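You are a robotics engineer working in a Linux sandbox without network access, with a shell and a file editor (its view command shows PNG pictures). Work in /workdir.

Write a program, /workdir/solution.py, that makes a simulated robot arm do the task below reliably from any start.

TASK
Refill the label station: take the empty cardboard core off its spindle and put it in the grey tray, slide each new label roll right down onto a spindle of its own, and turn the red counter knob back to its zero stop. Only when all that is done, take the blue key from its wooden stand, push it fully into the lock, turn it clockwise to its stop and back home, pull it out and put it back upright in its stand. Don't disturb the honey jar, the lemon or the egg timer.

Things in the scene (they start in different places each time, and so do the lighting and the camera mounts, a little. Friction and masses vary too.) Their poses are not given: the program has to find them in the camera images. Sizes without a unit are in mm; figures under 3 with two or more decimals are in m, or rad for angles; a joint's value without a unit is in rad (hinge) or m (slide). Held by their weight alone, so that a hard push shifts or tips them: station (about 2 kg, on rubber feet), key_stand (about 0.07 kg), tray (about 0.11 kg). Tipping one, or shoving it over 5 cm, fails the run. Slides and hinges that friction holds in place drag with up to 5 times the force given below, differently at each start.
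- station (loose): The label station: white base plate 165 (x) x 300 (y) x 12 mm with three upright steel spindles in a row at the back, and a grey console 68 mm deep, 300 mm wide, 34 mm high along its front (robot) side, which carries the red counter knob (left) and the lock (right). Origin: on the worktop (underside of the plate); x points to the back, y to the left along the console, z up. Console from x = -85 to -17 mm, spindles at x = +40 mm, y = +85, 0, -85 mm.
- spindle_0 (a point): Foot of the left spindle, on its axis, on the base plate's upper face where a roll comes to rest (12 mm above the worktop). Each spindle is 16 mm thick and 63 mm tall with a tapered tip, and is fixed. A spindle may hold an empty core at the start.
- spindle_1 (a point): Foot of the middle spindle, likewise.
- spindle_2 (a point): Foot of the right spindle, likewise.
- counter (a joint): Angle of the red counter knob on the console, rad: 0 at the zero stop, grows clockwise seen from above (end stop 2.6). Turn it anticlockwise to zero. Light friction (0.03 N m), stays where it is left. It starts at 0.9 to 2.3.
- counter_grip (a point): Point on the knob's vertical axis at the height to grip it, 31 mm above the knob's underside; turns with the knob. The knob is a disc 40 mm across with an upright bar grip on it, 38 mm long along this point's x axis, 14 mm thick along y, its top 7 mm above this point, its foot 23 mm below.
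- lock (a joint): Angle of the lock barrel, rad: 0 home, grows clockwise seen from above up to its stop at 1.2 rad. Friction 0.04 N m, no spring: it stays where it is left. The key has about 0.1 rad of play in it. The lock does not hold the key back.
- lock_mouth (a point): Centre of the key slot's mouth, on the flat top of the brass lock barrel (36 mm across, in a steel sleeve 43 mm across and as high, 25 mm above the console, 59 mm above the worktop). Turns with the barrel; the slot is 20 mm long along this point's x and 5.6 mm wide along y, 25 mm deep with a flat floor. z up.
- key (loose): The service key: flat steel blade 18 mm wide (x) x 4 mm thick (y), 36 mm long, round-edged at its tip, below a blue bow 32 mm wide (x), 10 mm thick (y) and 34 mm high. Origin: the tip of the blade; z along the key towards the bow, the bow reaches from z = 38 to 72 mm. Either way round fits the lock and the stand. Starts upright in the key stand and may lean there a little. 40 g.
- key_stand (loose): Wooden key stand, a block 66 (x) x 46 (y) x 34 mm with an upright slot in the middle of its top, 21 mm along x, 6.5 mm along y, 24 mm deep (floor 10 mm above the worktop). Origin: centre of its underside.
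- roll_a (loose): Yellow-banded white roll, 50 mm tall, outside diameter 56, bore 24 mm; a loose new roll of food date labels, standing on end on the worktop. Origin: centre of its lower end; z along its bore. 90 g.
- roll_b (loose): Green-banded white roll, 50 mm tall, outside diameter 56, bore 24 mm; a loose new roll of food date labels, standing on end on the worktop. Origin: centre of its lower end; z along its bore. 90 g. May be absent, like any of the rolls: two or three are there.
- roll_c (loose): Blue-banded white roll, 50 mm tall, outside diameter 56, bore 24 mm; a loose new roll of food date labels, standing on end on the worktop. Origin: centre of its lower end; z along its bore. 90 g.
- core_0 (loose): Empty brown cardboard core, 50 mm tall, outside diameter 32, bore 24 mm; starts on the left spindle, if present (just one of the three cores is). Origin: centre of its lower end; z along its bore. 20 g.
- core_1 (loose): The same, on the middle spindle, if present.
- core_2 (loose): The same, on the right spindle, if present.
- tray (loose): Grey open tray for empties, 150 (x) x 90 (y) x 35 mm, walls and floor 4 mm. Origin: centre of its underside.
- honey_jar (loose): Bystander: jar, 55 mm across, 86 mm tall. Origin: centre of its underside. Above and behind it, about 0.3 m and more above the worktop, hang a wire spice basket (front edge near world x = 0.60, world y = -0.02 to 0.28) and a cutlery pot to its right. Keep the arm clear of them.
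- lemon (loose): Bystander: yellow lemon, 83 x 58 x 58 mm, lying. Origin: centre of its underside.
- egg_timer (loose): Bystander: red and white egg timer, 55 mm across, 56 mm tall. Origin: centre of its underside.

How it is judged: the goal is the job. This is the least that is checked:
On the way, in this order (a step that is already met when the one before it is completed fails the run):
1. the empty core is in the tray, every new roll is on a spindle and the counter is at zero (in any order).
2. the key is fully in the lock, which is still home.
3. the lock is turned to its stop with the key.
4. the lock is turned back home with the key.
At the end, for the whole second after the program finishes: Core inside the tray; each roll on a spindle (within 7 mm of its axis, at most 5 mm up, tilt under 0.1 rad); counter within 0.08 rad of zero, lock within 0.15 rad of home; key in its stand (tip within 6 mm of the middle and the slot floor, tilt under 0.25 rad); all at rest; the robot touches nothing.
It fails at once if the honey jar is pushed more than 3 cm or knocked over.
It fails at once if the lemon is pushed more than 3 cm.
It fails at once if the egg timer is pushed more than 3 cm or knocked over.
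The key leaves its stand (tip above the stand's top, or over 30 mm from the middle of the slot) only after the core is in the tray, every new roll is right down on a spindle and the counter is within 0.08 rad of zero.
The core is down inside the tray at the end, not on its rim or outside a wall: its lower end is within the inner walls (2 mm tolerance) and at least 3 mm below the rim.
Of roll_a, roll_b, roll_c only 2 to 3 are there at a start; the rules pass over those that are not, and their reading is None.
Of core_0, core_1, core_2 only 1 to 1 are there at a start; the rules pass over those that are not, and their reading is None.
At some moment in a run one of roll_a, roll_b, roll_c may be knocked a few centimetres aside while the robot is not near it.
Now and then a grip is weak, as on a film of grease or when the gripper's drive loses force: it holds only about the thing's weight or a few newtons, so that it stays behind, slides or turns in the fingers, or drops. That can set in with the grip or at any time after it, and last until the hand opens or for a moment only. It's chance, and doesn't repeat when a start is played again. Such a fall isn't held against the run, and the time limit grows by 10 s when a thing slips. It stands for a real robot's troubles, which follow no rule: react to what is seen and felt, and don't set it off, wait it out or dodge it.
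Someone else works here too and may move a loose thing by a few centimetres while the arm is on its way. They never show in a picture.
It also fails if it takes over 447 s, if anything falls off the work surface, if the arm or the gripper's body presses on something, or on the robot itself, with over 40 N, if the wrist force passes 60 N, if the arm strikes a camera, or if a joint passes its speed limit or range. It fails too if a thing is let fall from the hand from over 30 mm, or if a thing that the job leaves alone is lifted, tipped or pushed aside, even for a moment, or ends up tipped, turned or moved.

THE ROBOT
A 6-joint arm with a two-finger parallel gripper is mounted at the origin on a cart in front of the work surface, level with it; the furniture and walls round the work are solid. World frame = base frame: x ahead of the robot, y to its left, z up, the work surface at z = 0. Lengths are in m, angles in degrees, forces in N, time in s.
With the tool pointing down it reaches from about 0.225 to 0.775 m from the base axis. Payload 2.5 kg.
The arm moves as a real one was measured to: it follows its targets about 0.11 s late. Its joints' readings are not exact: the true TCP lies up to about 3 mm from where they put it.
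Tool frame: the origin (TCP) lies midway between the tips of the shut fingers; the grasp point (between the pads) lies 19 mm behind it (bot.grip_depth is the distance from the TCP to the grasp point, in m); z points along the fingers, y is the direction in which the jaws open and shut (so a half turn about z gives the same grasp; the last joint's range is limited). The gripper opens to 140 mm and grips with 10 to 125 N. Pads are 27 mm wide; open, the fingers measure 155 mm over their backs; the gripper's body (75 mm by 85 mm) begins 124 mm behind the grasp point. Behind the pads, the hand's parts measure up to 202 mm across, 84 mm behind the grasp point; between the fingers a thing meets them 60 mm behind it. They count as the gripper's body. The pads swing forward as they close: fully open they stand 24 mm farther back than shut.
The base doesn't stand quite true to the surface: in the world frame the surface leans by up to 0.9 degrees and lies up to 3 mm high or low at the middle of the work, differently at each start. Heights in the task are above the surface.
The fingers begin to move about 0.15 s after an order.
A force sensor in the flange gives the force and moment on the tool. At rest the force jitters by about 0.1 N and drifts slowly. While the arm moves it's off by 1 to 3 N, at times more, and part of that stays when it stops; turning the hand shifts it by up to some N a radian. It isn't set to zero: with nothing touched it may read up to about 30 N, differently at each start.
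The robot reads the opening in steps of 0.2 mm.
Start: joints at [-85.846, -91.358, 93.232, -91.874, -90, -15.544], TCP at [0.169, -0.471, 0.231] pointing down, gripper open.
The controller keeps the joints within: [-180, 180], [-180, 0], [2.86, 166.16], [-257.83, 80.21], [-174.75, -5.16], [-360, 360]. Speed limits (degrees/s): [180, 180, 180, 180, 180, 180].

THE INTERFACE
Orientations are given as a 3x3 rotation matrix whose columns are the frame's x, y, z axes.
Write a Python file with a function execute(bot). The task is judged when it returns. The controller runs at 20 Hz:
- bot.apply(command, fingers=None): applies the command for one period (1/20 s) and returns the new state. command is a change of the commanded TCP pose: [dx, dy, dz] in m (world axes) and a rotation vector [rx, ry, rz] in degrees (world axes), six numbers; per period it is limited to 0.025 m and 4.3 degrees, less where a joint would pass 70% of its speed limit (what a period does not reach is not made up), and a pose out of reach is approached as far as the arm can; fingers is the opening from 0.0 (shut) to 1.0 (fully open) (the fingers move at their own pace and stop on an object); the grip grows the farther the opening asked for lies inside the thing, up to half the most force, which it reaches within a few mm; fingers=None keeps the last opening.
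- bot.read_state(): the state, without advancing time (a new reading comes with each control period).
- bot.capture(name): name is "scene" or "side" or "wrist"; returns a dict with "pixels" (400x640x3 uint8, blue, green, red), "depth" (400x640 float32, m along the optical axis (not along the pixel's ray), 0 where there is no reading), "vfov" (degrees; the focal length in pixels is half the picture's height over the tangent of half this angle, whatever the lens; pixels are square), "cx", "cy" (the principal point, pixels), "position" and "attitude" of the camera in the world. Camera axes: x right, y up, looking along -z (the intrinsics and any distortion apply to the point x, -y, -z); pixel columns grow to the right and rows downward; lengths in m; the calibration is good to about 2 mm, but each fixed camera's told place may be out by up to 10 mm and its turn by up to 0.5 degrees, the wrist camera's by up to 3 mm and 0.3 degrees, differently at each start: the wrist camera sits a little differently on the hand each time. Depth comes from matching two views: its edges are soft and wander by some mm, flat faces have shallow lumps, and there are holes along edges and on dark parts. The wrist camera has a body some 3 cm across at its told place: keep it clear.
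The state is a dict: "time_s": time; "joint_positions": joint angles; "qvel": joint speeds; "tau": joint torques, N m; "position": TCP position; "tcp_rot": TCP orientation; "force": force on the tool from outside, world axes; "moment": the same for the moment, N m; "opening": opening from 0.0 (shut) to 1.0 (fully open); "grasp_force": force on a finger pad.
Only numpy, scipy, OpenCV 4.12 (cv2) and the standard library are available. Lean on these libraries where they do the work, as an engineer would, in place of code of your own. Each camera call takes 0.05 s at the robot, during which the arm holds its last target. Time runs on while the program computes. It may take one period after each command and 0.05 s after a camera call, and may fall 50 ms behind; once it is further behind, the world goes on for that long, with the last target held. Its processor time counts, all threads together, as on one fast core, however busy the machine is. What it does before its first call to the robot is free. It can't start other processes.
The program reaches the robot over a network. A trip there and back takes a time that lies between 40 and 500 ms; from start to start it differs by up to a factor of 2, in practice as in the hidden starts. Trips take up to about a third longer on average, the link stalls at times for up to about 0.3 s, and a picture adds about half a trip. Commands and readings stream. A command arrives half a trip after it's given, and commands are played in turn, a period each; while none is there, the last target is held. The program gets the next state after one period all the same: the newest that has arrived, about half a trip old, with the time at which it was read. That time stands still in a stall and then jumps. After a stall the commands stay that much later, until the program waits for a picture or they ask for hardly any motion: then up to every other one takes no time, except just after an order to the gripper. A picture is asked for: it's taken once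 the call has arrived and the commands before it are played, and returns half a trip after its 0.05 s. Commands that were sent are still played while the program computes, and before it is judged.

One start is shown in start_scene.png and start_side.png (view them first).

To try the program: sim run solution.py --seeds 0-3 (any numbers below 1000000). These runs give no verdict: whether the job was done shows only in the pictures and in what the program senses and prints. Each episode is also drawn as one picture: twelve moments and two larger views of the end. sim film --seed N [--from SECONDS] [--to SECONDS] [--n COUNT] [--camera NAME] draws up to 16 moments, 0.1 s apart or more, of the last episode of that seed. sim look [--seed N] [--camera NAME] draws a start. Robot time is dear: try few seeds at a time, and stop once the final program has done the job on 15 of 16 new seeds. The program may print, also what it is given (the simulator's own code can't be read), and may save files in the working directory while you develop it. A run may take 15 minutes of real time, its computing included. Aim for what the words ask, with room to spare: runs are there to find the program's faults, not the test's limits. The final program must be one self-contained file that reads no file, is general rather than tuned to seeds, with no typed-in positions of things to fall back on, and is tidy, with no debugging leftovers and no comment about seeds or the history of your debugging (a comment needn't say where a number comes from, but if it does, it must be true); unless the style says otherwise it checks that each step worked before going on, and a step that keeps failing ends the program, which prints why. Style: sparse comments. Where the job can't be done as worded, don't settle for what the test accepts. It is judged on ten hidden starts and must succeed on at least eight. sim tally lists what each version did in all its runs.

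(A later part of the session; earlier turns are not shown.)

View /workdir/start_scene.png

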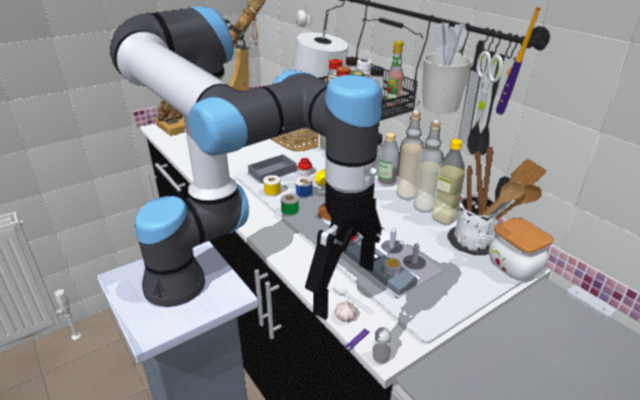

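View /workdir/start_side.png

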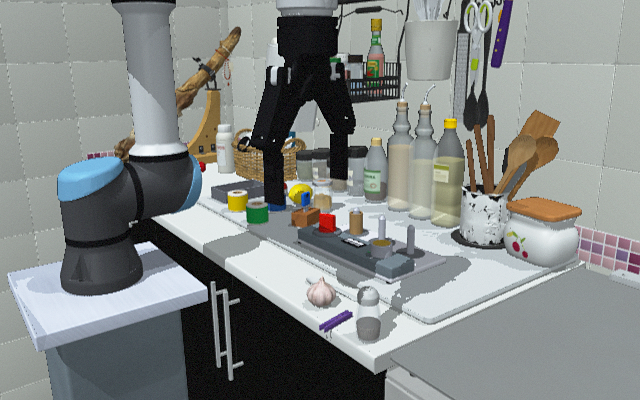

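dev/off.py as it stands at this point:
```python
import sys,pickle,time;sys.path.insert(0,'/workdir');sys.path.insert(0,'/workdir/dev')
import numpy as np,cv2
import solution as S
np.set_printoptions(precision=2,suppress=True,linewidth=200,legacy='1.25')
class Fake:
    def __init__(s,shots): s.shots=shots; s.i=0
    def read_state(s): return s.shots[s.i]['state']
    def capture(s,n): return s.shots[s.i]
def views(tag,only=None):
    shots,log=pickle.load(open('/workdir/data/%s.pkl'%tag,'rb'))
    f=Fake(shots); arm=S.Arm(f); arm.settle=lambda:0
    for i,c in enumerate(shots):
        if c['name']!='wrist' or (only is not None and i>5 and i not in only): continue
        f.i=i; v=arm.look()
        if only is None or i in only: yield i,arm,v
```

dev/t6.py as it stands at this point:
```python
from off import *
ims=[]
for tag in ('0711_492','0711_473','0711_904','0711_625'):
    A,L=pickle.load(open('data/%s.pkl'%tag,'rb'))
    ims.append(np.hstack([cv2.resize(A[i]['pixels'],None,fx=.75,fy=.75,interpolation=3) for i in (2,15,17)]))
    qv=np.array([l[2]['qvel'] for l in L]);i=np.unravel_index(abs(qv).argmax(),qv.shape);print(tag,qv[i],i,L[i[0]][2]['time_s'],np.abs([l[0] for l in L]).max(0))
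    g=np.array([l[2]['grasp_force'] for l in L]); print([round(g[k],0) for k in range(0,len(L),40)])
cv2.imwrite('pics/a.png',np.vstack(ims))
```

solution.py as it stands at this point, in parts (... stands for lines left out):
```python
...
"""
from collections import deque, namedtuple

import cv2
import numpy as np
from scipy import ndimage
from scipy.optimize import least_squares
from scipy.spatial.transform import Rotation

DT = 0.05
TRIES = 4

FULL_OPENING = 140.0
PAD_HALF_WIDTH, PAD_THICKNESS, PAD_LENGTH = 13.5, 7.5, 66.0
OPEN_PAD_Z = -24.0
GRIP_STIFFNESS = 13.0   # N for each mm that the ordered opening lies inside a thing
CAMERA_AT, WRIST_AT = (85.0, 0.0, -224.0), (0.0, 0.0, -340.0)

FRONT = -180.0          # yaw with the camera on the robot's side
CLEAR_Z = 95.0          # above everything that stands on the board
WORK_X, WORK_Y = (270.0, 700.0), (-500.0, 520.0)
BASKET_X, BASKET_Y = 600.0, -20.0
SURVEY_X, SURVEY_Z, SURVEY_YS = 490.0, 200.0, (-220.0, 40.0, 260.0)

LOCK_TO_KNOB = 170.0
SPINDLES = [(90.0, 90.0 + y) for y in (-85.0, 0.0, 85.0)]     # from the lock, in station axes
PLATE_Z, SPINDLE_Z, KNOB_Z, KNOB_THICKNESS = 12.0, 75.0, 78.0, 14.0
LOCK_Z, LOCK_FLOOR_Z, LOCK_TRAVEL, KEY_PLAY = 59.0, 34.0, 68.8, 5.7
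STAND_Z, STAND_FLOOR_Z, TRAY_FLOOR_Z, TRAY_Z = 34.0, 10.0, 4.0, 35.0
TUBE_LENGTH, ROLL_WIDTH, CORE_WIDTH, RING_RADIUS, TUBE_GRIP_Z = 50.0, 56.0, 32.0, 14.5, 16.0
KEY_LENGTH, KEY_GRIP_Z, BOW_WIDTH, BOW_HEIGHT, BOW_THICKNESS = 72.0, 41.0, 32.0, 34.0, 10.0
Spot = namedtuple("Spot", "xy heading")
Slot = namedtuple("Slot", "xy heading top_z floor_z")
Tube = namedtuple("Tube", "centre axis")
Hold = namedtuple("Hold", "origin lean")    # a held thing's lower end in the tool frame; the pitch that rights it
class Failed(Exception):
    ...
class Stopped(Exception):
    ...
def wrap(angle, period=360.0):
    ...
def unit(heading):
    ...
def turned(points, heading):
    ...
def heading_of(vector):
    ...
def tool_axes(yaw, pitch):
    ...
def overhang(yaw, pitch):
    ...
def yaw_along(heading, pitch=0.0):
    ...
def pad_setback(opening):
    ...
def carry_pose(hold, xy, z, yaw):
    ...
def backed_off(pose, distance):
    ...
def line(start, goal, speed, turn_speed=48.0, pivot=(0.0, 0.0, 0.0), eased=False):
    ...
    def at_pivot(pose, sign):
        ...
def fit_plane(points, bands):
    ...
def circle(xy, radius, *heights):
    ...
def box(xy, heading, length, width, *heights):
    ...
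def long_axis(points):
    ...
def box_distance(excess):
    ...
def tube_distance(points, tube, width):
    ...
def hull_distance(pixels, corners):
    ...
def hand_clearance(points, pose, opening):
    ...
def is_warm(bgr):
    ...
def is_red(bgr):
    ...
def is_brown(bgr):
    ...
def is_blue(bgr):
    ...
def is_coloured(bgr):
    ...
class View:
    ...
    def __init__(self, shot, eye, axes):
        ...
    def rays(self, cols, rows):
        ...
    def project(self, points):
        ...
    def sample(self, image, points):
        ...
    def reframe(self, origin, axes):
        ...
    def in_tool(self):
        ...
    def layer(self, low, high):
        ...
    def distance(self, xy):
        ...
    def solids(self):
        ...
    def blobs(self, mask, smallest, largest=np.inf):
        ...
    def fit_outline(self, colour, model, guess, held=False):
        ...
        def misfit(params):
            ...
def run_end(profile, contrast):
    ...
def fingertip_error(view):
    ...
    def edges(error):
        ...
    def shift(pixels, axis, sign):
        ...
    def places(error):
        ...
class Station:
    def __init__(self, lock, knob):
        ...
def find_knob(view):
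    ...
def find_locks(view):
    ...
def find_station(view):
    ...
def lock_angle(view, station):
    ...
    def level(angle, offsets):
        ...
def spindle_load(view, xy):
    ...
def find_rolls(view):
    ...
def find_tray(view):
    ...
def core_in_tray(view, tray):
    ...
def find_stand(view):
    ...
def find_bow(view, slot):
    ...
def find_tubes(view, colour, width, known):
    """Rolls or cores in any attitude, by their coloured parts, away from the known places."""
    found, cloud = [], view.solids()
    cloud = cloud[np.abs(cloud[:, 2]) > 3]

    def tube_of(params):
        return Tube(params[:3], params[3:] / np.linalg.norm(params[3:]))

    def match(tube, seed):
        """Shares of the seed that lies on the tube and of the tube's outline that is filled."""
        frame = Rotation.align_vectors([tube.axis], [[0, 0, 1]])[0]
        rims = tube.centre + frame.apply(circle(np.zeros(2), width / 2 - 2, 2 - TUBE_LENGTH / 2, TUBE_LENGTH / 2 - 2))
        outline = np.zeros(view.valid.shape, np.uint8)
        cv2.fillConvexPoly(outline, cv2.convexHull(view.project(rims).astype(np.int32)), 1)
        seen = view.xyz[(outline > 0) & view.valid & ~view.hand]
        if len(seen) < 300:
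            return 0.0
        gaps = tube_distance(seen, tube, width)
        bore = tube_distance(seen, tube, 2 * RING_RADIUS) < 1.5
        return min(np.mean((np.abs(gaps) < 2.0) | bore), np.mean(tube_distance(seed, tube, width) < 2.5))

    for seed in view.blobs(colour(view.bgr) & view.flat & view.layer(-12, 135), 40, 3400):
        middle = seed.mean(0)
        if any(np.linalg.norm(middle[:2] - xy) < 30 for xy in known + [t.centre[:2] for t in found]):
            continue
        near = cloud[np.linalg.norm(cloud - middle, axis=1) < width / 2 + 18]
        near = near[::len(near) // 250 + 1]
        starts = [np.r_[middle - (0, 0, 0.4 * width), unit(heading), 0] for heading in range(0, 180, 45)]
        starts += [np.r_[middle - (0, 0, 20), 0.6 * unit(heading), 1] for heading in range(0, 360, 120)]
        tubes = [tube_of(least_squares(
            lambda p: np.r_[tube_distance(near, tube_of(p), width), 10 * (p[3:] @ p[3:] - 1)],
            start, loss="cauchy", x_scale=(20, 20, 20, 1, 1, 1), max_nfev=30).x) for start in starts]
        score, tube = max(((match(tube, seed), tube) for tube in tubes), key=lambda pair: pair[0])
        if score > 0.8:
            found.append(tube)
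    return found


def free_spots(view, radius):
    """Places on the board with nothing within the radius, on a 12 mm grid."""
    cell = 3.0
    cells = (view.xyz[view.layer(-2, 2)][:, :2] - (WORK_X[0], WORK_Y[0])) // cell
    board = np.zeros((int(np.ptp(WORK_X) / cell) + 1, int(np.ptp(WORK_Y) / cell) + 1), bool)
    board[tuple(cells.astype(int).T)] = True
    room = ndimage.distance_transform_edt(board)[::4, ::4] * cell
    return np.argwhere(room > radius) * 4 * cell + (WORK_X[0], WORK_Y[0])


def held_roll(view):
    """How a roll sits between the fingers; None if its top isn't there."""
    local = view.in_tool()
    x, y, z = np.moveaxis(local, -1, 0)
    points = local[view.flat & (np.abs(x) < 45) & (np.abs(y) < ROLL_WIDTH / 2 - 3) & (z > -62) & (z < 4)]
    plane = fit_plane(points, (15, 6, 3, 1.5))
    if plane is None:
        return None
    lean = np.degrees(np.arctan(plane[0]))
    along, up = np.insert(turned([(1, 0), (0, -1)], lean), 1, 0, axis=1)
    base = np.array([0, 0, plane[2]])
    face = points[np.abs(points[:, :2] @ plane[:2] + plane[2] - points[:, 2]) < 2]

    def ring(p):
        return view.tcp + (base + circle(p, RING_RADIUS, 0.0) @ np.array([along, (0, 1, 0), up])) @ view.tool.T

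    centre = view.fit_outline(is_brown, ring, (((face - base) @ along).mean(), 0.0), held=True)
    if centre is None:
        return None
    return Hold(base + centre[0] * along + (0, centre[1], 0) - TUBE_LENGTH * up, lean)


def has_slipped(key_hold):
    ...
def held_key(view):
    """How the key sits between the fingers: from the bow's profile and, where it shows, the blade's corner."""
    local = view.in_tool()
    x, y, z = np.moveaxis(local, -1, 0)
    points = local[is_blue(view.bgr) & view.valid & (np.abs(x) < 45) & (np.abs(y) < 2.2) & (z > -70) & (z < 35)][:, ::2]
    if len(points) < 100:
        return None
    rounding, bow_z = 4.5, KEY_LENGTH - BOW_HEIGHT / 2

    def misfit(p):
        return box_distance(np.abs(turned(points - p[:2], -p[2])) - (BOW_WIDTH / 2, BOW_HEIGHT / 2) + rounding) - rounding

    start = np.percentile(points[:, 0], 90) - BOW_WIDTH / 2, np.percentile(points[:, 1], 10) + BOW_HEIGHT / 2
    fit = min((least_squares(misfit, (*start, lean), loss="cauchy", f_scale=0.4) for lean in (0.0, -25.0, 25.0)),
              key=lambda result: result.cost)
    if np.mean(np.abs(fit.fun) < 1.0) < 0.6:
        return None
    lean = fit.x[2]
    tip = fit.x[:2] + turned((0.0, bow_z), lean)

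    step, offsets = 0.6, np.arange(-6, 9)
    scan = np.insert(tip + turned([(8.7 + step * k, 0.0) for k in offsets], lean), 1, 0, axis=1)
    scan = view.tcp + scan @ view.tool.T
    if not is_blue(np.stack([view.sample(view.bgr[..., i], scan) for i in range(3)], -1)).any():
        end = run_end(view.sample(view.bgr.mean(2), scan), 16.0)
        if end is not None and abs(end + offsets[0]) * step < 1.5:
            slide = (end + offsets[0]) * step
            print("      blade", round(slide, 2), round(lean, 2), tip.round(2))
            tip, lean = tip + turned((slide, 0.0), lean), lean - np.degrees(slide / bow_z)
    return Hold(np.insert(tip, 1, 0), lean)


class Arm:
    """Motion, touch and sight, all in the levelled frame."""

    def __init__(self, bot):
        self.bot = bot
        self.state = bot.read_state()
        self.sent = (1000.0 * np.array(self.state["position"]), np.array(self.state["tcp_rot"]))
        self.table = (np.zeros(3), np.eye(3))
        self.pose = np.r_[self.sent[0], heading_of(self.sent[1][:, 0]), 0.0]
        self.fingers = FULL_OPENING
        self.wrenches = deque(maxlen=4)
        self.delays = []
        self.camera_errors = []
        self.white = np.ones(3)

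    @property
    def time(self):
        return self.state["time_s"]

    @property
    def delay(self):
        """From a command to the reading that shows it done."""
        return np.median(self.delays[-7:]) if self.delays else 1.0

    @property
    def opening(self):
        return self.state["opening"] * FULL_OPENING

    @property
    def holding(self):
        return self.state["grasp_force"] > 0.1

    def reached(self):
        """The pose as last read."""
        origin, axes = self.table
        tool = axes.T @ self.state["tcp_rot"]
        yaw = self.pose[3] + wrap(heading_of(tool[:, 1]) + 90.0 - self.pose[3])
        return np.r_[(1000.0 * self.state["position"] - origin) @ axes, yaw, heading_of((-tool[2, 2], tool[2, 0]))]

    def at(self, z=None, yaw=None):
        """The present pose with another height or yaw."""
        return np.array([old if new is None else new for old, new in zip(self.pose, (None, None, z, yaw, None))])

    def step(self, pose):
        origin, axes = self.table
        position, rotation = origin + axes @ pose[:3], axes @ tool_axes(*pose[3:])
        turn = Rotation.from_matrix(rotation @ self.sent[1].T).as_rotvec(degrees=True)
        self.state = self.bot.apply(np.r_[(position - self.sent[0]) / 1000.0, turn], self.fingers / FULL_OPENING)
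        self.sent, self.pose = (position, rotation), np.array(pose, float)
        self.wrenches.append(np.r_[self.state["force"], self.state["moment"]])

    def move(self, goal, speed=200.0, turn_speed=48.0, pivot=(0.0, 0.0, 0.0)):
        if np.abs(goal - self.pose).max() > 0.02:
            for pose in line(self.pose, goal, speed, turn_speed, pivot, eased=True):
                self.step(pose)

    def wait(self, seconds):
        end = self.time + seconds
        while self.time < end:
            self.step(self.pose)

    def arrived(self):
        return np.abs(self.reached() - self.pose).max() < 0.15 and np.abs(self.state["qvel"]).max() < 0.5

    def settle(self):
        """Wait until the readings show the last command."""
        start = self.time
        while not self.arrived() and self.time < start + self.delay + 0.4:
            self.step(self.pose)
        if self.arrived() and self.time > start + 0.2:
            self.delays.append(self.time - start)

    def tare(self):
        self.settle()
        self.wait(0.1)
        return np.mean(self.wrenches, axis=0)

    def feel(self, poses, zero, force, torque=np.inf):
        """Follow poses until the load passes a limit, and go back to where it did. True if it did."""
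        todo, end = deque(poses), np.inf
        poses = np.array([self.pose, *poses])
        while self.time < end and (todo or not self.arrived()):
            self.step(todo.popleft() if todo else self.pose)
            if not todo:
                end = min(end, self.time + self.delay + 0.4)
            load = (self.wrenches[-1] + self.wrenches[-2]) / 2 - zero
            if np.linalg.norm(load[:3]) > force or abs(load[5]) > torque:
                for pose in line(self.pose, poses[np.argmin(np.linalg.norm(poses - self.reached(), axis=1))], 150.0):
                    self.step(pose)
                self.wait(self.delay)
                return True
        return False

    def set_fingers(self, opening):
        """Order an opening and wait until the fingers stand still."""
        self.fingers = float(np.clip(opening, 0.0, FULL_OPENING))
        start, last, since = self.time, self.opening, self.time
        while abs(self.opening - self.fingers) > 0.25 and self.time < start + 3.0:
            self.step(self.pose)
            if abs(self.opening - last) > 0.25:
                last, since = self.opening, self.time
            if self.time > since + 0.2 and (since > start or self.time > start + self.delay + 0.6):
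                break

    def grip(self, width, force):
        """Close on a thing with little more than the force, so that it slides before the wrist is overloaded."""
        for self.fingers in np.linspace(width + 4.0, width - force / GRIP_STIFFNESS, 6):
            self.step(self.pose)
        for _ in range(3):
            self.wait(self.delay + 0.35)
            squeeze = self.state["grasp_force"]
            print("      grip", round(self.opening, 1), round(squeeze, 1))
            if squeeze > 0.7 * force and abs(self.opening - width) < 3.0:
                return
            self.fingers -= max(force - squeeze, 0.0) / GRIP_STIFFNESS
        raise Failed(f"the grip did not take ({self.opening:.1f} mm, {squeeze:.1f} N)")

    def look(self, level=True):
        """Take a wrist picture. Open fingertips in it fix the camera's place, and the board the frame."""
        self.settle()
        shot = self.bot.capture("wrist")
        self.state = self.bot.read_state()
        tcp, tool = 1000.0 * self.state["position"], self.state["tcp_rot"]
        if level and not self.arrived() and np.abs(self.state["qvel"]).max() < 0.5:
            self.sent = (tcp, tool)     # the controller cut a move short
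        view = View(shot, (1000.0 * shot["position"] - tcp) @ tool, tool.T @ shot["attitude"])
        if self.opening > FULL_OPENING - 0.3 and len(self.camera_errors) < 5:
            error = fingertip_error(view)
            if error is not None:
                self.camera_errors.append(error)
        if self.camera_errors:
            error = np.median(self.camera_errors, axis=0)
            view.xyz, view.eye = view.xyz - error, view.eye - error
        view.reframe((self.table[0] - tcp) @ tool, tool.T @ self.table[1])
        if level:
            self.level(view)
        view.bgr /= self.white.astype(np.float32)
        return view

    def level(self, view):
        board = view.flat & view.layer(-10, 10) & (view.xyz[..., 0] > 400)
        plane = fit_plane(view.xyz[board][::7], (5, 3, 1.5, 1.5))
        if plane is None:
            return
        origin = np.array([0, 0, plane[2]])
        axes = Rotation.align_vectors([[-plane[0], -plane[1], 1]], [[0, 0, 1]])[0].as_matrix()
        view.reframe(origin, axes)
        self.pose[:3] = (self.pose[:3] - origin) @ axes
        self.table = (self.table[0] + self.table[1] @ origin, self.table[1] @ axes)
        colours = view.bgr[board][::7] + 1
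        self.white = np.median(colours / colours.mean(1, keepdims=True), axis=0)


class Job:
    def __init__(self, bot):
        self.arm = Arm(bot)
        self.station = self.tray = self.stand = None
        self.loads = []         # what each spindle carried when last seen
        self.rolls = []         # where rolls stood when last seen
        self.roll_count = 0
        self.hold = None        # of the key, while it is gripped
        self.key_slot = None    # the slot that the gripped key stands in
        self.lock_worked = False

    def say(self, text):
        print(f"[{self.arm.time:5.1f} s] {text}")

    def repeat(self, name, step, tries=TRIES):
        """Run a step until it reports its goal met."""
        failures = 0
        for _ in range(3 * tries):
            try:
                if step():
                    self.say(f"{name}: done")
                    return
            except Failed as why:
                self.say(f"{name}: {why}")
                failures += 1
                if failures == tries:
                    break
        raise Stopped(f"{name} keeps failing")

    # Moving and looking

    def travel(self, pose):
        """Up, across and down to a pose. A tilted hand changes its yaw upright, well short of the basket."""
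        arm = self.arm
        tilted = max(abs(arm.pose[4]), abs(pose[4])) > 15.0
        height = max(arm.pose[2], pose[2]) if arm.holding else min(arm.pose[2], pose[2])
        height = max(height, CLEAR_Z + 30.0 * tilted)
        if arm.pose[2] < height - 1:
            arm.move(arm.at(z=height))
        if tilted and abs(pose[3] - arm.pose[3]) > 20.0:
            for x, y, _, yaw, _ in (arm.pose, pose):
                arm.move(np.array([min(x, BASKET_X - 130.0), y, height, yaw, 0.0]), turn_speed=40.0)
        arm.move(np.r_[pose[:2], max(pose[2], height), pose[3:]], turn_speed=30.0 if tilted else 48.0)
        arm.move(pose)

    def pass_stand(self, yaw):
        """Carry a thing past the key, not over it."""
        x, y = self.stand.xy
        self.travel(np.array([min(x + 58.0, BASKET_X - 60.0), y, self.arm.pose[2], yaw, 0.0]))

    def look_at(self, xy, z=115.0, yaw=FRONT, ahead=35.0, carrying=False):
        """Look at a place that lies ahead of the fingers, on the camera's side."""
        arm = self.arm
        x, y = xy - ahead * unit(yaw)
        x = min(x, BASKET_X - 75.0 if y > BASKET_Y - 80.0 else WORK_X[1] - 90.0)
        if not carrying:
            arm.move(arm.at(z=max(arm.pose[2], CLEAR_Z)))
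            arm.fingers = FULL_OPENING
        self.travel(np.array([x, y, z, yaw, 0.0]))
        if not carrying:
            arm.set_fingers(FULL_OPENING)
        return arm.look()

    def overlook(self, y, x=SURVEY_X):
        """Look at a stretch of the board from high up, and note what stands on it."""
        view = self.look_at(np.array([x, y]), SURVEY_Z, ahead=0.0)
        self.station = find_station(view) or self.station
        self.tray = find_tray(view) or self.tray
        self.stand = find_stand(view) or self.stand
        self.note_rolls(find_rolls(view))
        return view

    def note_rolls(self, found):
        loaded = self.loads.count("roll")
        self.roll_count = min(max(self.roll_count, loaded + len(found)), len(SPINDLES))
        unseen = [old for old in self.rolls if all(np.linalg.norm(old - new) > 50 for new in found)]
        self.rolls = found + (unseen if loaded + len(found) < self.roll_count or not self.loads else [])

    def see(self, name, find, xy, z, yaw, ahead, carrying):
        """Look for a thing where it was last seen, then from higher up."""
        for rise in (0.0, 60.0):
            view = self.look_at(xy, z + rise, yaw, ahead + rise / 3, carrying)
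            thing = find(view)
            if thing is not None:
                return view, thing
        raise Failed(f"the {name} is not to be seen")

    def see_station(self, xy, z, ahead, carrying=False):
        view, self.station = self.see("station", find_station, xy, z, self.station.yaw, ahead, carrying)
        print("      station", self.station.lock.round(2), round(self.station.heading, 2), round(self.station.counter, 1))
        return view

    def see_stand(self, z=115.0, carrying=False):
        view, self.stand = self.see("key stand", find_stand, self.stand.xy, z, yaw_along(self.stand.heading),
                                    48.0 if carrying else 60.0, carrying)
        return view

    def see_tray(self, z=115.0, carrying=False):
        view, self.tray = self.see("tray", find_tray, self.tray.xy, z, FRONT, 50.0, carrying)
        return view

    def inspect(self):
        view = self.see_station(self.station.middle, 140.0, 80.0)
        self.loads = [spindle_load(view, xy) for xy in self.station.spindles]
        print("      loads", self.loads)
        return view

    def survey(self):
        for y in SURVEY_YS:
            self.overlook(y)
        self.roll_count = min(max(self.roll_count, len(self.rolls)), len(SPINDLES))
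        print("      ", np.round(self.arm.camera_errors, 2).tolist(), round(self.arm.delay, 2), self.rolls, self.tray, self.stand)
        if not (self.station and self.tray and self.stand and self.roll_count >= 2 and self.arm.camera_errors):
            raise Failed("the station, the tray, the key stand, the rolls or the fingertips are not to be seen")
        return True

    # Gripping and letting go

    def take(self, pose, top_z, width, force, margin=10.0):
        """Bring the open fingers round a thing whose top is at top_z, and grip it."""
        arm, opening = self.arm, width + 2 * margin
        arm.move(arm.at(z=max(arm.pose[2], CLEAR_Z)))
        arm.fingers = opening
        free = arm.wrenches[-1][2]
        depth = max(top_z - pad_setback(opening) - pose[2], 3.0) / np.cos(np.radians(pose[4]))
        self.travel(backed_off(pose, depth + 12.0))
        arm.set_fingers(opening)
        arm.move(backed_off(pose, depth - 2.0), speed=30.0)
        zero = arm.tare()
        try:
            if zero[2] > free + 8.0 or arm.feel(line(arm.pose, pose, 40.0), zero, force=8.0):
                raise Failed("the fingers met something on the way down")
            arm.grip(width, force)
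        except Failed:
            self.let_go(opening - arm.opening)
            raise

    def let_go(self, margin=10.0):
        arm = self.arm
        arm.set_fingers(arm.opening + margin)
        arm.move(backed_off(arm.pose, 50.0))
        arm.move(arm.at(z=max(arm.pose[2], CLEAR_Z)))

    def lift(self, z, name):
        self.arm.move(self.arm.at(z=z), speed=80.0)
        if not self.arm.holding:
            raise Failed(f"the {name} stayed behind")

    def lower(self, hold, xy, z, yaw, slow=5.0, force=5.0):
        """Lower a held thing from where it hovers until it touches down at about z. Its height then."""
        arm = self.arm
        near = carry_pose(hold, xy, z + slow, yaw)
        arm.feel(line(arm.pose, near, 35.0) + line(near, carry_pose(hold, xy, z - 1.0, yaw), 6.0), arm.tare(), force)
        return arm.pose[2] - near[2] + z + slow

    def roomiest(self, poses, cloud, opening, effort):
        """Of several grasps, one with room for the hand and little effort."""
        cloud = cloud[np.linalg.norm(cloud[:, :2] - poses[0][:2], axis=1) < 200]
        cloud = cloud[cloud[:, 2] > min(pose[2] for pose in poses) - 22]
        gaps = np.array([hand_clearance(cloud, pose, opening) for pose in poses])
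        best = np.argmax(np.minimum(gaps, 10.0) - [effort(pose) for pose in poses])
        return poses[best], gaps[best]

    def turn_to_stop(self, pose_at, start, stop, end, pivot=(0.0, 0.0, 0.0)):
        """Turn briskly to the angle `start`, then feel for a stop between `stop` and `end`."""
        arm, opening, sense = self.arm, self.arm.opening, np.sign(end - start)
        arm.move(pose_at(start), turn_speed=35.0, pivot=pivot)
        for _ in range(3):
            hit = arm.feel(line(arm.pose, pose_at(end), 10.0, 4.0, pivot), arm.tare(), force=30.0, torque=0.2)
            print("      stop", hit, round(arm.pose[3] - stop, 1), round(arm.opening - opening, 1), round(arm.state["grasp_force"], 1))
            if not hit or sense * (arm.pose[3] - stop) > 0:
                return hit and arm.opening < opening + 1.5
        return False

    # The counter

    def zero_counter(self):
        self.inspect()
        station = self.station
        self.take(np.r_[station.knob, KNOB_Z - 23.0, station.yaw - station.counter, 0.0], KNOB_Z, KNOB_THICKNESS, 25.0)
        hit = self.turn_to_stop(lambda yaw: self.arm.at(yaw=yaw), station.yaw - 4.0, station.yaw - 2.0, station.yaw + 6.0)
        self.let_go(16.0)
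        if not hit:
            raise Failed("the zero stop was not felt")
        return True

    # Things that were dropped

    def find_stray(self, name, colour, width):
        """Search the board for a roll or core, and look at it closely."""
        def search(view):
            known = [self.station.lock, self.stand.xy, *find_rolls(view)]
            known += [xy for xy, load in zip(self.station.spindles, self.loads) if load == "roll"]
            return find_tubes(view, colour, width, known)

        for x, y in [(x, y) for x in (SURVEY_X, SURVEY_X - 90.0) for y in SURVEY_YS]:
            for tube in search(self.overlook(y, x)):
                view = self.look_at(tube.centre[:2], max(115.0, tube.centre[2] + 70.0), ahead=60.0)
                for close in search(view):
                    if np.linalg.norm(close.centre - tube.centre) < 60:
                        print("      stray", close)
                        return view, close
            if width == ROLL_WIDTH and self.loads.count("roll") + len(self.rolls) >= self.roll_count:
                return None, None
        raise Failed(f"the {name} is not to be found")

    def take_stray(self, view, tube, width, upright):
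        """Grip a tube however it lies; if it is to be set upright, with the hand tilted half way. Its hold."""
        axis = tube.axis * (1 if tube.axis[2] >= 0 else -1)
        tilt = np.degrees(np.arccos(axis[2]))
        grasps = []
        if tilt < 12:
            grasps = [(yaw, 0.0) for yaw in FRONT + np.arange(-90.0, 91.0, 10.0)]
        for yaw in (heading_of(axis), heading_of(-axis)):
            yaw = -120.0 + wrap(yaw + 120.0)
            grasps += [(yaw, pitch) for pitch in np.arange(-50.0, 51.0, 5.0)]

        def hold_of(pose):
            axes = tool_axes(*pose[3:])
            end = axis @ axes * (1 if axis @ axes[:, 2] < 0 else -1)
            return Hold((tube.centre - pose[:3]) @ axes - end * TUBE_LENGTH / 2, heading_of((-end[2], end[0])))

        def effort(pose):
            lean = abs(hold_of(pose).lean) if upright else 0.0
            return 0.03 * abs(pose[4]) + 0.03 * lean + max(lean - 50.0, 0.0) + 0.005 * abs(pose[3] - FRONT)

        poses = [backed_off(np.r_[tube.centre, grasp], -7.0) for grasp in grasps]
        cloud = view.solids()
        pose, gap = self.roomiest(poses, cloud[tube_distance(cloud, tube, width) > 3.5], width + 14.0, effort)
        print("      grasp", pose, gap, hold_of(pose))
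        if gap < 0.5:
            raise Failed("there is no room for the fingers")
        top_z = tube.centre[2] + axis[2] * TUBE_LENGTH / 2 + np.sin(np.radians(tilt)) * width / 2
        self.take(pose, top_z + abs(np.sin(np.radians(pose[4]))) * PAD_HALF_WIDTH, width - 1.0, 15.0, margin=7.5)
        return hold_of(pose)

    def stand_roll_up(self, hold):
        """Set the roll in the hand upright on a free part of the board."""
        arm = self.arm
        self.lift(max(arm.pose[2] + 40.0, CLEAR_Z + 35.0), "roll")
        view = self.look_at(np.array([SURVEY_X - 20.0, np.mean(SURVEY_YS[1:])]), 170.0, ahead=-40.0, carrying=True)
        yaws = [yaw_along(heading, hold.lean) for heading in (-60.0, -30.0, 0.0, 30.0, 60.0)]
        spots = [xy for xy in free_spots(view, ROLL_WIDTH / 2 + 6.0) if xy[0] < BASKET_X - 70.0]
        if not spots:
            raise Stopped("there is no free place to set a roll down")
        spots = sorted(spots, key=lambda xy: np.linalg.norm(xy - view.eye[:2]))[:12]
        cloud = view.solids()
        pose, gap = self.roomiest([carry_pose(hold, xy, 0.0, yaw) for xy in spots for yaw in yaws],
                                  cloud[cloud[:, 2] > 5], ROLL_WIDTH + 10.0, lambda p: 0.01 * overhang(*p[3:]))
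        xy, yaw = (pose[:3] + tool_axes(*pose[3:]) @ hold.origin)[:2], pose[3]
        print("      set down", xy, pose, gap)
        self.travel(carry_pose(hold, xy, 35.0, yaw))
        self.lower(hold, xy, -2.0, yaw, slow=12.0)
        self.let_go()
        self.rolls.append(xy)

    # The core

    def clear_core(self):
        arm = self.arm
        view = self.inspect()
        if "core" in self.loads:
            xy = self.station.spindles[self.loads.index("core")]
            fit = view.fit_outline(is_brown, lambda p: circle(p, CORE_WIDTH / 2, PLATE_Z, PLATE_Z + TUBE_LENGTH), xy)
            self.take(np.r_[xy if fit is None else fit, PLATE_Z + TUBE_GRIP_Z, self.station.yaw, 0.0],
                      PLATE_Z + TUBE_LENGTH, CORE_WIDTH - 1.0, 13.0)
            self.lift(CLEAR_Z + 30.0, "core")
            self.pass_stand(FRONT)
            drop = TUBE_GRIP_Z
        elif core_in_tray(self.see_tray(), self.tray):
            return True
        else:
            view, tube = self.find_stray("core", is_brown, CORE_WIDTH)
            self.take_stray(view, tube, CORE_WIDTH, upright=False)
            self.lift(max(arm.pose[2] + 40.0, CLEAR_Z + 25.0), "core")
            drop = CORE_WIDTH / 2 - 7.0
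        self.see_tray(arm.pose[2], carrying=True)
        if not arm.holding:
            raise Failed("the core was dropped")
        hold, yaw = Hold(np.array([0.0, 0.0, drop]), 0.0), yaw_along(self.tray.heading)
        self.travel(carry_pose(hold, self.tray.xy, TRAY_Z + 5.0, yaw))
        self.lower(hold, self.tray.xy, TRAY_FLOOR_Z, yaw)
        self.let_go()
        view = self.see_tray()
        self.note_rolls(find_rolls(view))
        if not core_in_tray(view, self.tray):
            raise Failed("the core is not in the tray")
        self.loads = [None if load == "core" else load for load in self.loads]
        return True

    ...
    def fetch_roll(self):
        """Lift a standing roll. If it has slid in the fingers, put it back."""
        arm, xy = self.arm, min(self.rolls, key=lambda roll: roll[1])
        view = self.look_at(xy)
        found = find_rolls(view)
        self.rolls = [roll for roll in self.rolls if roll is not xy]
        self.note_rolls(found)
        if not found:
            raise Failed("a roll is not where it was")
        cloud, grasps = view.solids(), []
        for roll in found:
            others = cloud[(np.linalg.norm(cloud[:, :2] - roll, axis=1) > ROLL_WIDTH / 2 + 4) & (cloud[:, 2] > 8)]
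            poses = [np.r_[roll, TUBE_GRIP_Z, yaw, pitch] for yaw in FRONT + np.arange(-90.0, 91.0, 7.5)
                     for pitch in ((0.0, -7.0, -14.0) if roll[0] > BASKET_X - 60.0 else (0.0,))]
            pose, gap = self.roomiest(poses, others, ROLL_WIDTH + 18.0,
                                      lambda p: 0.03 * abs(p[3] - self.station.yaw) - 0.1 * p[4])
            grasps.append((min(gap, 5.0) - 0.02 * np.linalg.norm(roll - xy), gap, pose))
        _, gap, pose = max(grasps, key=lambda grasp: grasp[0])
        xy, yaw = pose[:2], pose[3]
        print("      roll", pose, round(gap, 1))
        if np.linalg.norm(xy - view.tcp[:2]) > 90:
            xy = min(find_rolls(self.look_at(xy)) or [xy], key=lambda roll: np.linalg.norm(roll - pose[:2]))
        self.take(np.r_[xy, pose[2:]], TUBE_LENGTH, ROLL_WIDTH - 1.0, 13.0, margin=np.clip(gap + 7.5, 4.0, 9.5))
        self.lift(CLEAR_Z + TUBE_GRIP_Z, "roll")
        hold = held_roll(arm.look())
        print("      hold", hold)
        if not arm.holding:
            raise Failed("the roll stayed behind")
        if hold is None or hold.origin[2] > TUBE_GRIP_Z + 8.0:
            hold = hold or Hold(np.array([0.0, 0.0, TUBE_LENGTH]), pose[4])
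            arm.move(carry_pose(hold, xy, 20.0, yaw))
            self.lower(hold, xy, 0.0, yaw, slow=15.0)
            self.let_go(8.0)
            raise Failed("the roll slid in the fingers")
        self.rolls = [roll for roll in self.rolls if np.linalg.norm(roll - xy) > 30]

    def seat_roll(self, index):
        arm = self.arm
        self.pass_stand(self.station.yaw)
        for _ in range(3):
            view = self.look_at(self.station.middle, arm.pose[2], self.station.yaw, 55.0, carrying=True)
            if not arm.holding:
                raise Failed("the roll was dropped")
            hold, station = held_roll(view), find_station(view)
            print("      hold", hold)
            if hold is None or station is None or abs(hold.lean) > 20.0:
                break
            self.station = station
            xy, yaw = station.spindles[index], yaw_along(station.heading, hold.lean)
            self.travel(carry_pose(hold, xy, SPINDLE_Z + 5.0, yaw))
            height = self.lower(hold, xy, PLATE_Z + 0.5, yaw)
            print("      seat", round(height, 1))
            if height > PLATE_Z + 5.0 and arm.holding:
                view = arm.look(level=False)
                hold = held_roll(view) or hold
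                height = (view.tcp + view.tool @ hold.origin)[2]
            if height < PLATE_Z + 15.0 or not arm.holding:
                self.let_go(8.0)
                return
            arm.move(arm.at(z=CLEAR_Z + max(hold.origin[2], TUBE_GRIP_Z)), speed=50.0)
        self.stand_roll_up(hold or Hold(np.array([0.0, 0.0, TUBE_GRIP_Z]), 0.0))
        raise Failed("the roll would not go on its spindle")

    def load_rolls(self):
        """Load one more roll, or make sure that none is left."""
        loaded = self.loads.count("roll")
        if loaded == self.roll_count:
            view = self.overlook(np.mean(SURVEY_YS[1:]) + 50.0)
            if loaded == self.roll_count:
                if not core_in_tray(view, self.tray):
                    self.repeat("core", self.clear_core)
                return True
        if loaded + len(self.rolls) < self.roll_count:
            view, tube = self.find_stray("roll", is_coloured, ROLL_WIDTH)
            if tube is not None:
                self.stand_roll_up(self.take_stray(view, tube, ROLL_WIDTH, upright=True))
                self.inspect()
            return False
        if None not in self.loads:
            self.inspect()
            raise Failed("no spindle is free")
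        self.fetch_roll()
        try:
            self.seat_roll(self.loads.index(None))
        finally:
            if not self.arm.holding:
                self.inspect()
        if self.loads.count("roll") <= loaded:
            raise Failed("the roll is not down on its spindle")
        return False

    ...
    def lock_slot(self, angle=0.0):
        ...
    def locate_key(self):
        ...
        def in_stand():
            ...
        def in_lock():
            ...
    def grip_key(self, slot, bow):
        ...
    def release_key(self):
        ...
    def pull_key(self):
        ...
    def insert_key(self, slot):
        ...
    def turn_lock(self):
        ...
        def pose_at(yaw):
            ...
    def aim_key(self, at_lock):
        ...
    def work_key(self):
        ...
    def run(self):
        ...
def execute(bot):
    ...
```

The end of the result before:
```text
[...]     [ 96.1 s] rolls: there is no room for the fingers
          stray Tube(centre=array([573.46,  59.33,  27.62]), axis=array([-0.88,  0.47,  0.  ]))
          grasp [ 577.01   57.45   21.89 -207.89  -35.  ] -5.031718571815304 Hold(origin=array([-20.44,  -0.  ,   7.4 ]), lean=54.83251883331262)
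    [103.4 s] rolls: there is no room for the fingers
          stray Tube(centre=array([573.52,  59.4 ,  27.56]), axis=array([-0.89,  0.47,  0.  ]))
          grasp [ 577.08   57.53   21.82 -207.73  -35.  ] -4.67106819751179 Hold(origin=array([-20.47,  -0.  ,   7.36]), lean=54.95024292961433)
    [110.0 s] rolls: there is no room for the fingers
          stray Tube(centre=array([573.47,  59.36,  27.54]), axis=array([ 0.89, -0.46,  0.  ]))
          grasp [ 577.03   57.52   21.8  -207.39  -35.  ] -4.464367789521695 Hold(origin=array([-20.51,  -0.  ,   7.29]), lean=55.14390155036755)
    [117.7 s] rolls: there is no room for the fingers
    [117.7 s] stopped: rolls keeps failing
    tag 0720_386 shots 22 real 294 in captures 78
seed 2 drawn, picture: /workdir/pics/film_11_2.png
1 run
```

```bash
cd /workdir; python3 -c "
import pickle,cv2,numpy as np
A,_=pickle.load(open('data/0720_236.pkl','rb'));B,_=pickle.load(open('data/0720_386.pkl','rb'))
def r(c,t): 
  im=cv2.resize(c['pixels'],None,fx=.75,fy=.75,interpolation=3);cv2.putText(im,t,(5,20),0,.6,(0,0,255),2);return im
ims=[r(A[i],'A%d'%i) for i in (8,9,10,18,24,25,26)]+[r(B[i],'B%d'%i) for i in (15,21)]
cv2.imwrite('pics/a.png',np.vstack([np.hstack(ims[i:i+3]) for i in (0,3,6)]))
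print([(i,round(c['state']['time_s'])) for i,c in enumerate(A)])"
```

View /workdir/pics/a.png

```text
[(0, 3), (1, 6), (2, 8), (3, 11), (4, 27), (5, 37), (6, 40), (7, 44), (8, 48), (9, 51), (10, 54), (11, 58), (12, 62), (13, 65), (14, 67), (15, 71), (16, 75), (17, 79), (18, 95), (19, 101), (20, 104), (21, 110), (22, 113), (23, 115), (24, 116), (25, 119), (26, 128)]
```

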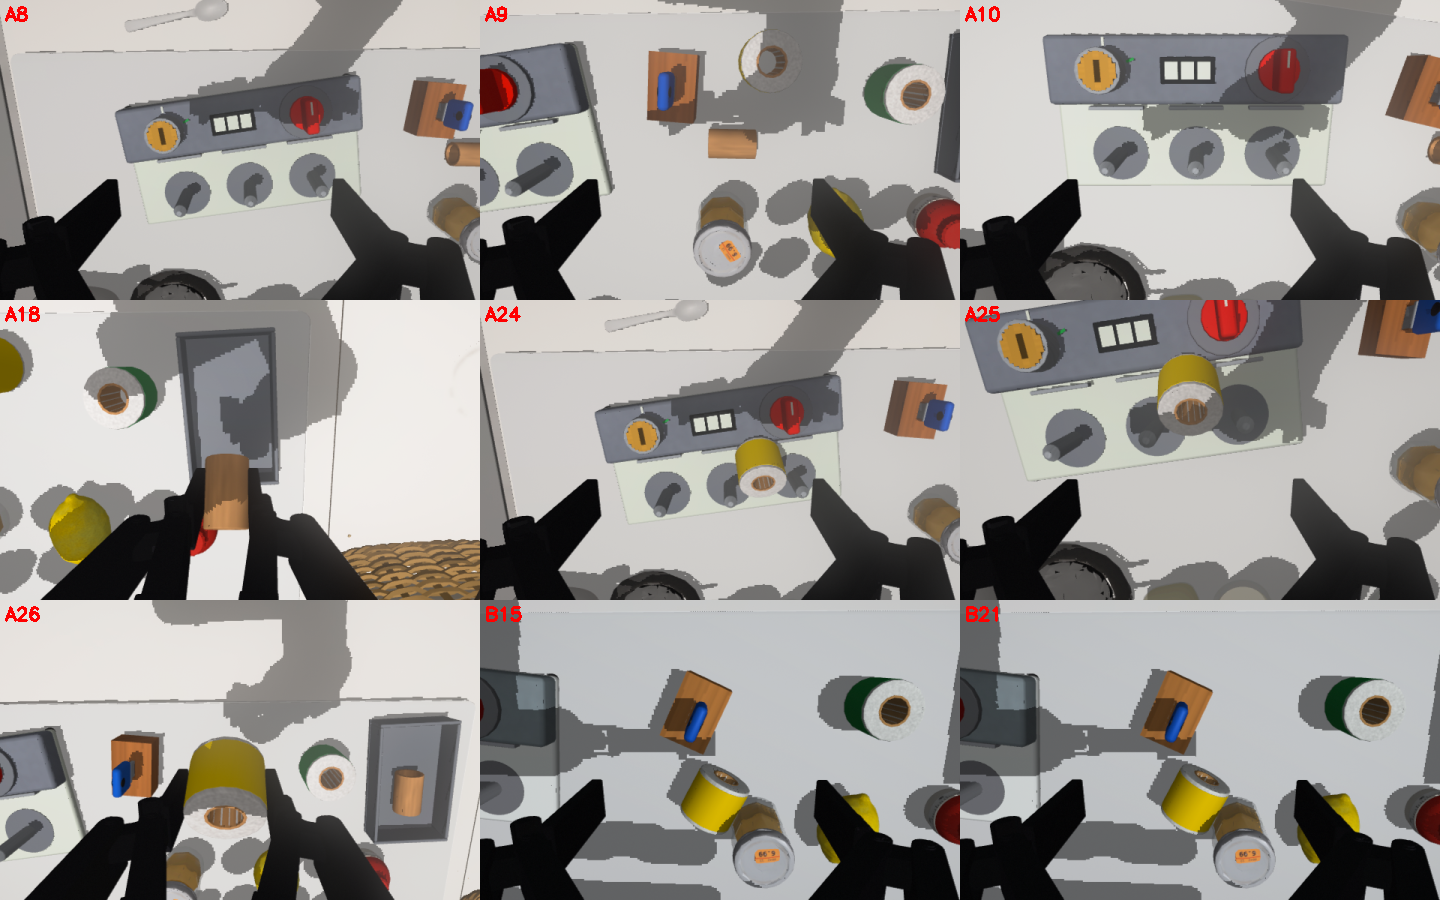

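```bash
cd /workdir; python3 - <<'E'
s=open('solution.py').read()
def rep(a,b,n=1):
    global s
    assert s.count(a)==n,(a,s.count(a))
    s=s.replace(a,b)
def between(a,b,new):
    global s
    i=s.index(a);j=s.index(b,i);s=s[:i]+new+s[j:]
between('    def match(tube, seed):','    for seed in view.blobs(colour','''    def match(tube, seed):
        """Shares of the seed that lies on the tube and of the tube's outline that is filled; 0 if it has no bore."""
        frame = Rotation.align_vectors([tube.axis], [[0, 0, 1]])[0]
        rims = tube.centre + frame.apply(circle(np.zeros(2), width / 2 - 2, 2 - TUBE_LENGTH / 2, TUBE_LENGTH / 2 - 2))
        outline = np.zeros(view.valid.shape, np.uint8)
        cv2.fillConvexPoly(outline, cv2.convexHull(view.project(rims).astype(np.int32)), 1)
        seen = (outline > 0) & view.valid & ~view.hand
        if seen.sum() < 300 or colour(view.bgr[seen]).mean() < (0.5 if width == CORE_WIDTH else 0.08):
            return 0.0
        points = view.xyz[seen]
        radial = np.linalg.norm(np.cross(points - tube.centre, tube.axis), axis=1)
        along = (points - tube.centre) @ tube.axis * np.sign((view.eye - tube.centre) @ tube.axis)
        if view.area[seen][(radial < 8) & (along > TUBE_LENGTH / 2 - 2)].sum() > 80:
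            return 0.0
        filled = (np.abs(tube_distance(points, tube, width)) < 2.0) | (radial < 13)
        return min(filled.mean(), np.mean(tube_distance(seed, tube, width) < 2.5))

''')
between('def free_spots(view, radius):','def held_roll','')
between('    def take_stray(self','    # The core','''    def take_stray(self, view, tube, width, upright):
        """Grip a tube however it lies; if it is to be set upright, where possible with the hand tilted half way."""
        axis = tube.axis * (1 if tube.axis[2] >= 0 else -1)
        tilt, heading = np.degrees(np.arccos(axis[2])), heading_of(axis)
        cloud = view.solids()
        cloud = cloud[tube_distance(cloud, tube, width) > 3.5]

        def hold_of(pose):
            axes = tool_axes(*pose[3:])
            end = axis @ axes * (1 if axis @ axes[:, 2] < 0 else -1)
            lean = heading_of((-end[2], end[0])) if abs(end[1]) < 0.5 else 90.0
            return Hold((tube.centre - pose[:3]) @ axes - end * TUBE_LENGTH / 2, lean)

        def effort(pose):
            lean = abs(hold_of(pose).lean) if upright else 0.0
            off_centre = np.linalg.norm(backed_off(pose, 7.0)[:3] - tube.centre)
            return 0.03 * (abs(pose[4]) + lean) + 6.0 * (lean > MAX_LEAN) + 0.2 * off_centre + 0.005 * abs(pose[3] - FRONT)

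        def grasps(headings, shifts):
            return [backed_off(np.r_[tube.centre + shift * axis, wrap(yaw + 120.0) - 120.0, pitch], -7.0)
                    for yaw in headings for pitch in np.arange(-45.0, 46.0, 7.5) for shift in shifts]

        across = grasps(np.arange(0.0, 360.0, 20.0), (0,)) if tilt < 12 else grasps((heading, heading + 180), (-12, 0, 12))
        choices = [(across, width)]
        if tilt > 75:
            choices.append((grasps((heading - 90, heading + 90), (0,)), TUBE_LENGTH))
        for poses, span in choices:
            pose, gap = self.roomiest(poses, cloud, span + 12.0, effort)
            print("      grasp", pose, gap, hold_of(pose))
            if gap > 0.5:
                top_z = tube.centre[2] + axis[2] * TUBE_LENGTH / 2 + np.sin(np.radians(tilt)) * width / 2
                self.take(pose, top_z + abs(np.sin(np.radians(pose[4]))) * PAD_HALF_WIDTH, span - 0.7, 15.0, margin=6.5)
                return hold_of(pose)
        raise Failed("there is no room for the fingers")

    def set_roll_down(self, hold):
        """Put the roll in the hand where it was taken from: upright if the hand can tilt that far, else as it lay."""
        arm, upright = self.arm, abs(hold.lean) <= MAX_LEAN
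        if not upright:
            hold = Hold(np.array([0.0, 0.0, ROLL_WIDTH / 2]) @ tool_axes(*arm.pose[3:]) * -1 - (0, 0, 7.0), arm.pose[4])
        self.lift(max(arm.pose[2] + 40.0, CLEAR_Z + 35.0), "roll")
        cloud = self.look_at(self.roll_place, 160.0, ahead=90.0, carrying=True).solids()
        if not arm.holding:
            raise Failed("the roll was dropped")
        off_board = cloud[np.abs(cloud[:, 2]) > 3.5][:, :2]
        cloud = cloud[cloud[:, 2] > 3.5]
        steps = np.arange(-60.0, 61.0, 10.0)
        places = [xy for xy in self.roll_place + [(x, y) for x in steps for y in steps] if xy[0] < BASKET_X - 80.0]
        room = np.sort(cdist(places, off_board[::3]), axis=1)[:, 2]
        best = np.argmax(np.minimum(room, 55.0) - 0.15 * np.linalg.norm(places - self.roll_place, axis=1))
        if room[best] < ROLL_WIDTH / 2 + 4.0:
            raise Stopped("there is no free place to set a roll down")
        xy = places[best]
        poses = [carry_pose(hold, xy, 0.0, yaw_along(heading, hold.lean)) for heading in np.arange(-75.0, 76.0, 15.0)]
        pose, gap = self.roomiest(poses, cloud, ROLL_WIDTH + 10.0, lambda p: 0.01 * abs(wrap(p[3], 180.0)))
        print("      set down", xy, room[best], pose, gap)
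        self.travel(carry_pose(hold, xy, 35.0, pose[3]))
        self.lower(hold, xy, -2.0, pose[3], slow=14.0)
        self.let_go()
        if upright:
            self.rolls.append(xy)

''')
rep('self.stand_roll_up(','self.set_roll_down(',2)
rep('''        self.roll_count = 0
''','''        self.roll_count = 0
        self.roll_place = None  # where the last roll was taken from
''')
rep('''        self.take(np.r_[xy, pose[2:]], TUBE_LENGTH''','''        self.roll_place = xy
        self.take(np.r_[xy, pose[2:]], TUBE_LENGTH''')
rep('from scipy.spatial.transform','from scipy.spatial.distance import cdist\nfrom scipy.spatial.transform')
rep('''CLEAR_Z = 95.0 ''','''MAX_LEAN = 50.0
CLEAR_Z = 95.0 ''')
rep('''        view = self.inspect()
        if "core" in self.loads:''','''        view = self.inspect()
        if "core" in self.loads:''')
open('solution.py','w').write(s)
E
cat > dev/t7.py <<'E'
from off import *
def go(tag,idx,width,col,grasp=False):
  job=None
  for i,arm,v in views(tag):
    st=S.find_station(v); sd=S.find_stand(v)
    if st: lock=st.lock; station=st
    if sd: stand=sd
    if i in idx:
        t=time.time(); T=S.find_tubes(v,col,width,[lock,stand.xy,*S.find_rolls(v)]); print(tag,i,T,round(time.time()-t,2))
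        if grasp and T:
            j=S.Job.__new__(S.Job); j.take=lambda *a,**k:None; t=time.time()
            try: j.take_stray(v,T[0],width,width>40)
            except S.Failed as e: print(e)
            print(round(time.time()-t,2))
go('0720_236',[7,8,9,13,17],32.,S.is_brown,True)
go('0720_236',[8,9,24,25],56.,S.is_coloured,True)
go('0720_386',[14,15,21],56.,S.is_coloured,True)
for t in ('0711_492','0711_473','0711_904','0711_625'):
    go(t,[1,2,17],56.,S.is_coloured); go(t,[1,2,16,17],32.,S.is_brown)
E
python3 dev/t7.py
```

```text
0720_236 7 [Tube(centre=array([593.71, 204.05,  36.89]), axis=array([0.59, 0.17, 0.79]))] 0.8
      grasp [ 595.45  204.54   30.13 -164.03  -15.  ] 26.164974717318977 Hold(origin=array([19.95,  0.  ,  8.07]), lean=-52.92099651559453)
0.53
0720_236 8 [Tube(centre=array([599.71,  69.78,  59.77]), axis=array([0.03, 0.  , 1.  ])), Tube(centre=array([518.68,  91.62,  15.08]), axis=array([ 0.  ,  1.  , -0.02]))] 0.39
      grasp [ 601.52   69.78   53.01 -180.    -15.  ] 12.46588832877721 Hold(origin=array([ 7.14, -0.04, 16.96]), lean=-16.591082120065753)
0.15
0720_236 9 [Tube(centre=array([521.65,  89.36,  15.16]), axis=array([0.02, 1.  , 0.  ]))] 0.7
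      grasp [521.57  85.86   9.1  -91.34  30.  ] 3.1067835635551386 Hold(origin=array([21.6 ,  0.  ,  5.59]), lean=-59.754397481912285)
0.78
0720_236 13 [Tube(centre=array([521.74,  89.09,  15.16]), axis=array([0.03, 1.  , 0.  ]))] 0.75
      grasp [521.62  85.6    9.1  -91.93  30.  ] 3.6950937758217397 Hold(origin=array([21.61,  0.  ,  5.56]), lean=-59.82825085645136)
0.82
0720_236 17 [Tube(centre=array([522.01,  88.83,  15.22]), axis=array([0.02, 1.  , 0.  ])), Tube(centre=array([605.12, 196.53,  39.75]), axis=array([0.99, 0.12, 0.01]))] 1.19
      grasp [521.95  85.33   9.16 -91.06  30.  ] 3.4632495127688023 Hold(origin=array([21.63,  0.  ,  5.54]), lean=-59.903764051892985)
1.07
0720_236 8 [Tube(centre=array([606.63,  81.13,  59.52]), axis=array([-0.02,  0.01,  1.  ]))] 0.81
      grasp [ 608.44   81.13   52.75 -180.    -15.  ] 25.400369447389945 Hold(origin=array([ 6.  , -0.18, 17.27]), lean=-13.892374082384912)
0.22
0720_236 9 [] 0.86
0720_236 24 [Tube(centre=array([ 525.47, -163.06,   47.61]), axis=array([0.5 , 0.07, 0.86])), Tube(centre=array([606.84,  80.62,  59.74]), axis=array([ 0., -0.,  1.]))] 0.52
      grasp [ 526.38 -162.93   40.67 -171.63   -7.5 ] 11.250284507867697 Hold(origin=array([15.39, -0.  , 12.7 ]), lean=-38.00629438058034)
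0.26
0720_236 25 [Tube(centre=array([607.  ,  81.36,  40.37]), axis=array([-0.01,  0.02,  1.  ])), Tube(centre=array([ 526.72, -163.49,   47.68]), axis=array([0.5 , 0.08, 0.86]))] 0.75
      grasp [ 608.38   80.2    33.61 -220.    -15.  ] 10.066862051883673 Hold(origin=array([ 5.99, -0.16, 17.27]), lean=-13.87228760569896)
0.34
0720_386 14 [Tube(centre=array([572.86,  58.84,  27.59]), axis=array([-0.88,  0.47,  0.  ]))] 0.45
      grasp [ 584.26   52.78   20.6  -207.98   -7.5 ] -0.1740077783906706 Hold(origin=array([-12.88,   0.  ,  -5.25]), lean=82.25744694393391)
      grasp [ 573.71   60.44   20.83 -117.98  -15.  ] 14.564595736672814 Hold(origin=array([  0.03, -25.  ,  -6.9 ]), lean=90.0)
0.37
0720_386 15 [Tube(centre=array([573.66,  59.32,  27.54]), axis=array([ 0.89, -0.46,  0.01]))] 1.05
      grasp [ 576.76   57.7    21.48 -207.53  -30.  ] -3.2998833387538653 Hold(origin=array([-21.73,   0.  ,   5.37]), lean=60.35107620265671)
      grasp [ 574.5    60.92   20.78 -117.53  -15.  ] 11.217736693787977 Hold(origin=array([ 0.04, 25.  , -6.85]), lean=90.0)
1.01
0720_386 21 [Tube(centre=array([573.47,  59.36,  27.54]), axis=array([ 0.89, -0.46,  0.  ]))] 1.09
      grasp [ 576.58   57.75   21.47 -207.39  -30.  ] -3.5270817870727065 Hold(origin=array([-21.68,   0.  ,   5.45]), lean=60.14390155036755)
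      grasp [ 574.3    60.97   20.77 -117.39  -15.  ] 11.444205293956237 Hold(origin=array([ 0.02, 25.  , -6.94]), lean=90.0)
1.07
0711_492 1 [] 1.61
0711_492 2 [Tube(centre=array([610.12,  96.94,  59.42]), axis=array([-0.01, -0.02,  1.  ]))] 0.91
0711_492 17 [Tube(centre=array([610.94,  97.03,  59.63]), axis=array([ 0.01, -0.01, -1.  ]))] 0.66
0711_492 1 [] 1.01
0711_492 2 [] 0.77
0711_492 16 [Tube(centre=array([490.86, 364.71,  27.67]), axis=array([ 0.01, -0.02,  1.  ]))] 0.9
0711_492 17 [] 0.6
0711_473 1 [] 0.93
0711_473 2 [] 0.5
0711_473 17 [Tube(centre=array([601.05,  88.68,  59.51]), axis=array([0.01, 0.02, 1.  ]))] 0.92
0711_473 1 [] 0.94
0711_473 2 [] 0.55
0711_473 16 [] 0.82
0711_473 17 [] 0.73
0711_904 1 [] 0.67
0711_904 2 [] 0.47
0711_904 17 [Tube(centre=array([ 560.49, -301.97,    1.81]), axis=array([-0.55,  0.84,  0.03]))] 1.42
0711_904 1 [] 0.76
0711_904 2 [Tube(centre=array([688.38, 492.26,  75.88]), axis=array([ 0.03, -0.31,  0.95]))] 0.56
0711_904 16 [Tube(centre=array([475.11, 364.25,  27.7 ]), axis=array([-0.  ,  0.02,  1.  ]))] 1.14
0711_904 17 [] 0.67
0711_625 1 [Tube(centre=array([602.73, 193.97,  33.82]), axis=array([ 0.96, -0.11, -0.25]))] 0.83
0711_625 2 [] 0.28
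0711_625 17 [] 1.34
0711_625 1 [Tube(centre=array([ 563.89, -242.18,   35.8 ]), axis=array([ 0.01, -0.05,  1.  ])), Tube(centre=array([607.93, 182.38,  38.19]), axis=array([ 1.  ,  0.09, -0.02]))] 0.65
0711_625 2 [] 0.27
0711_625 16 [Tube(centre=array([483.99, 365.03,  27.94]), axis=array([-0.  , -0.01,  1.  ]))] 0.86
0711_625 17 [] 1.0
```

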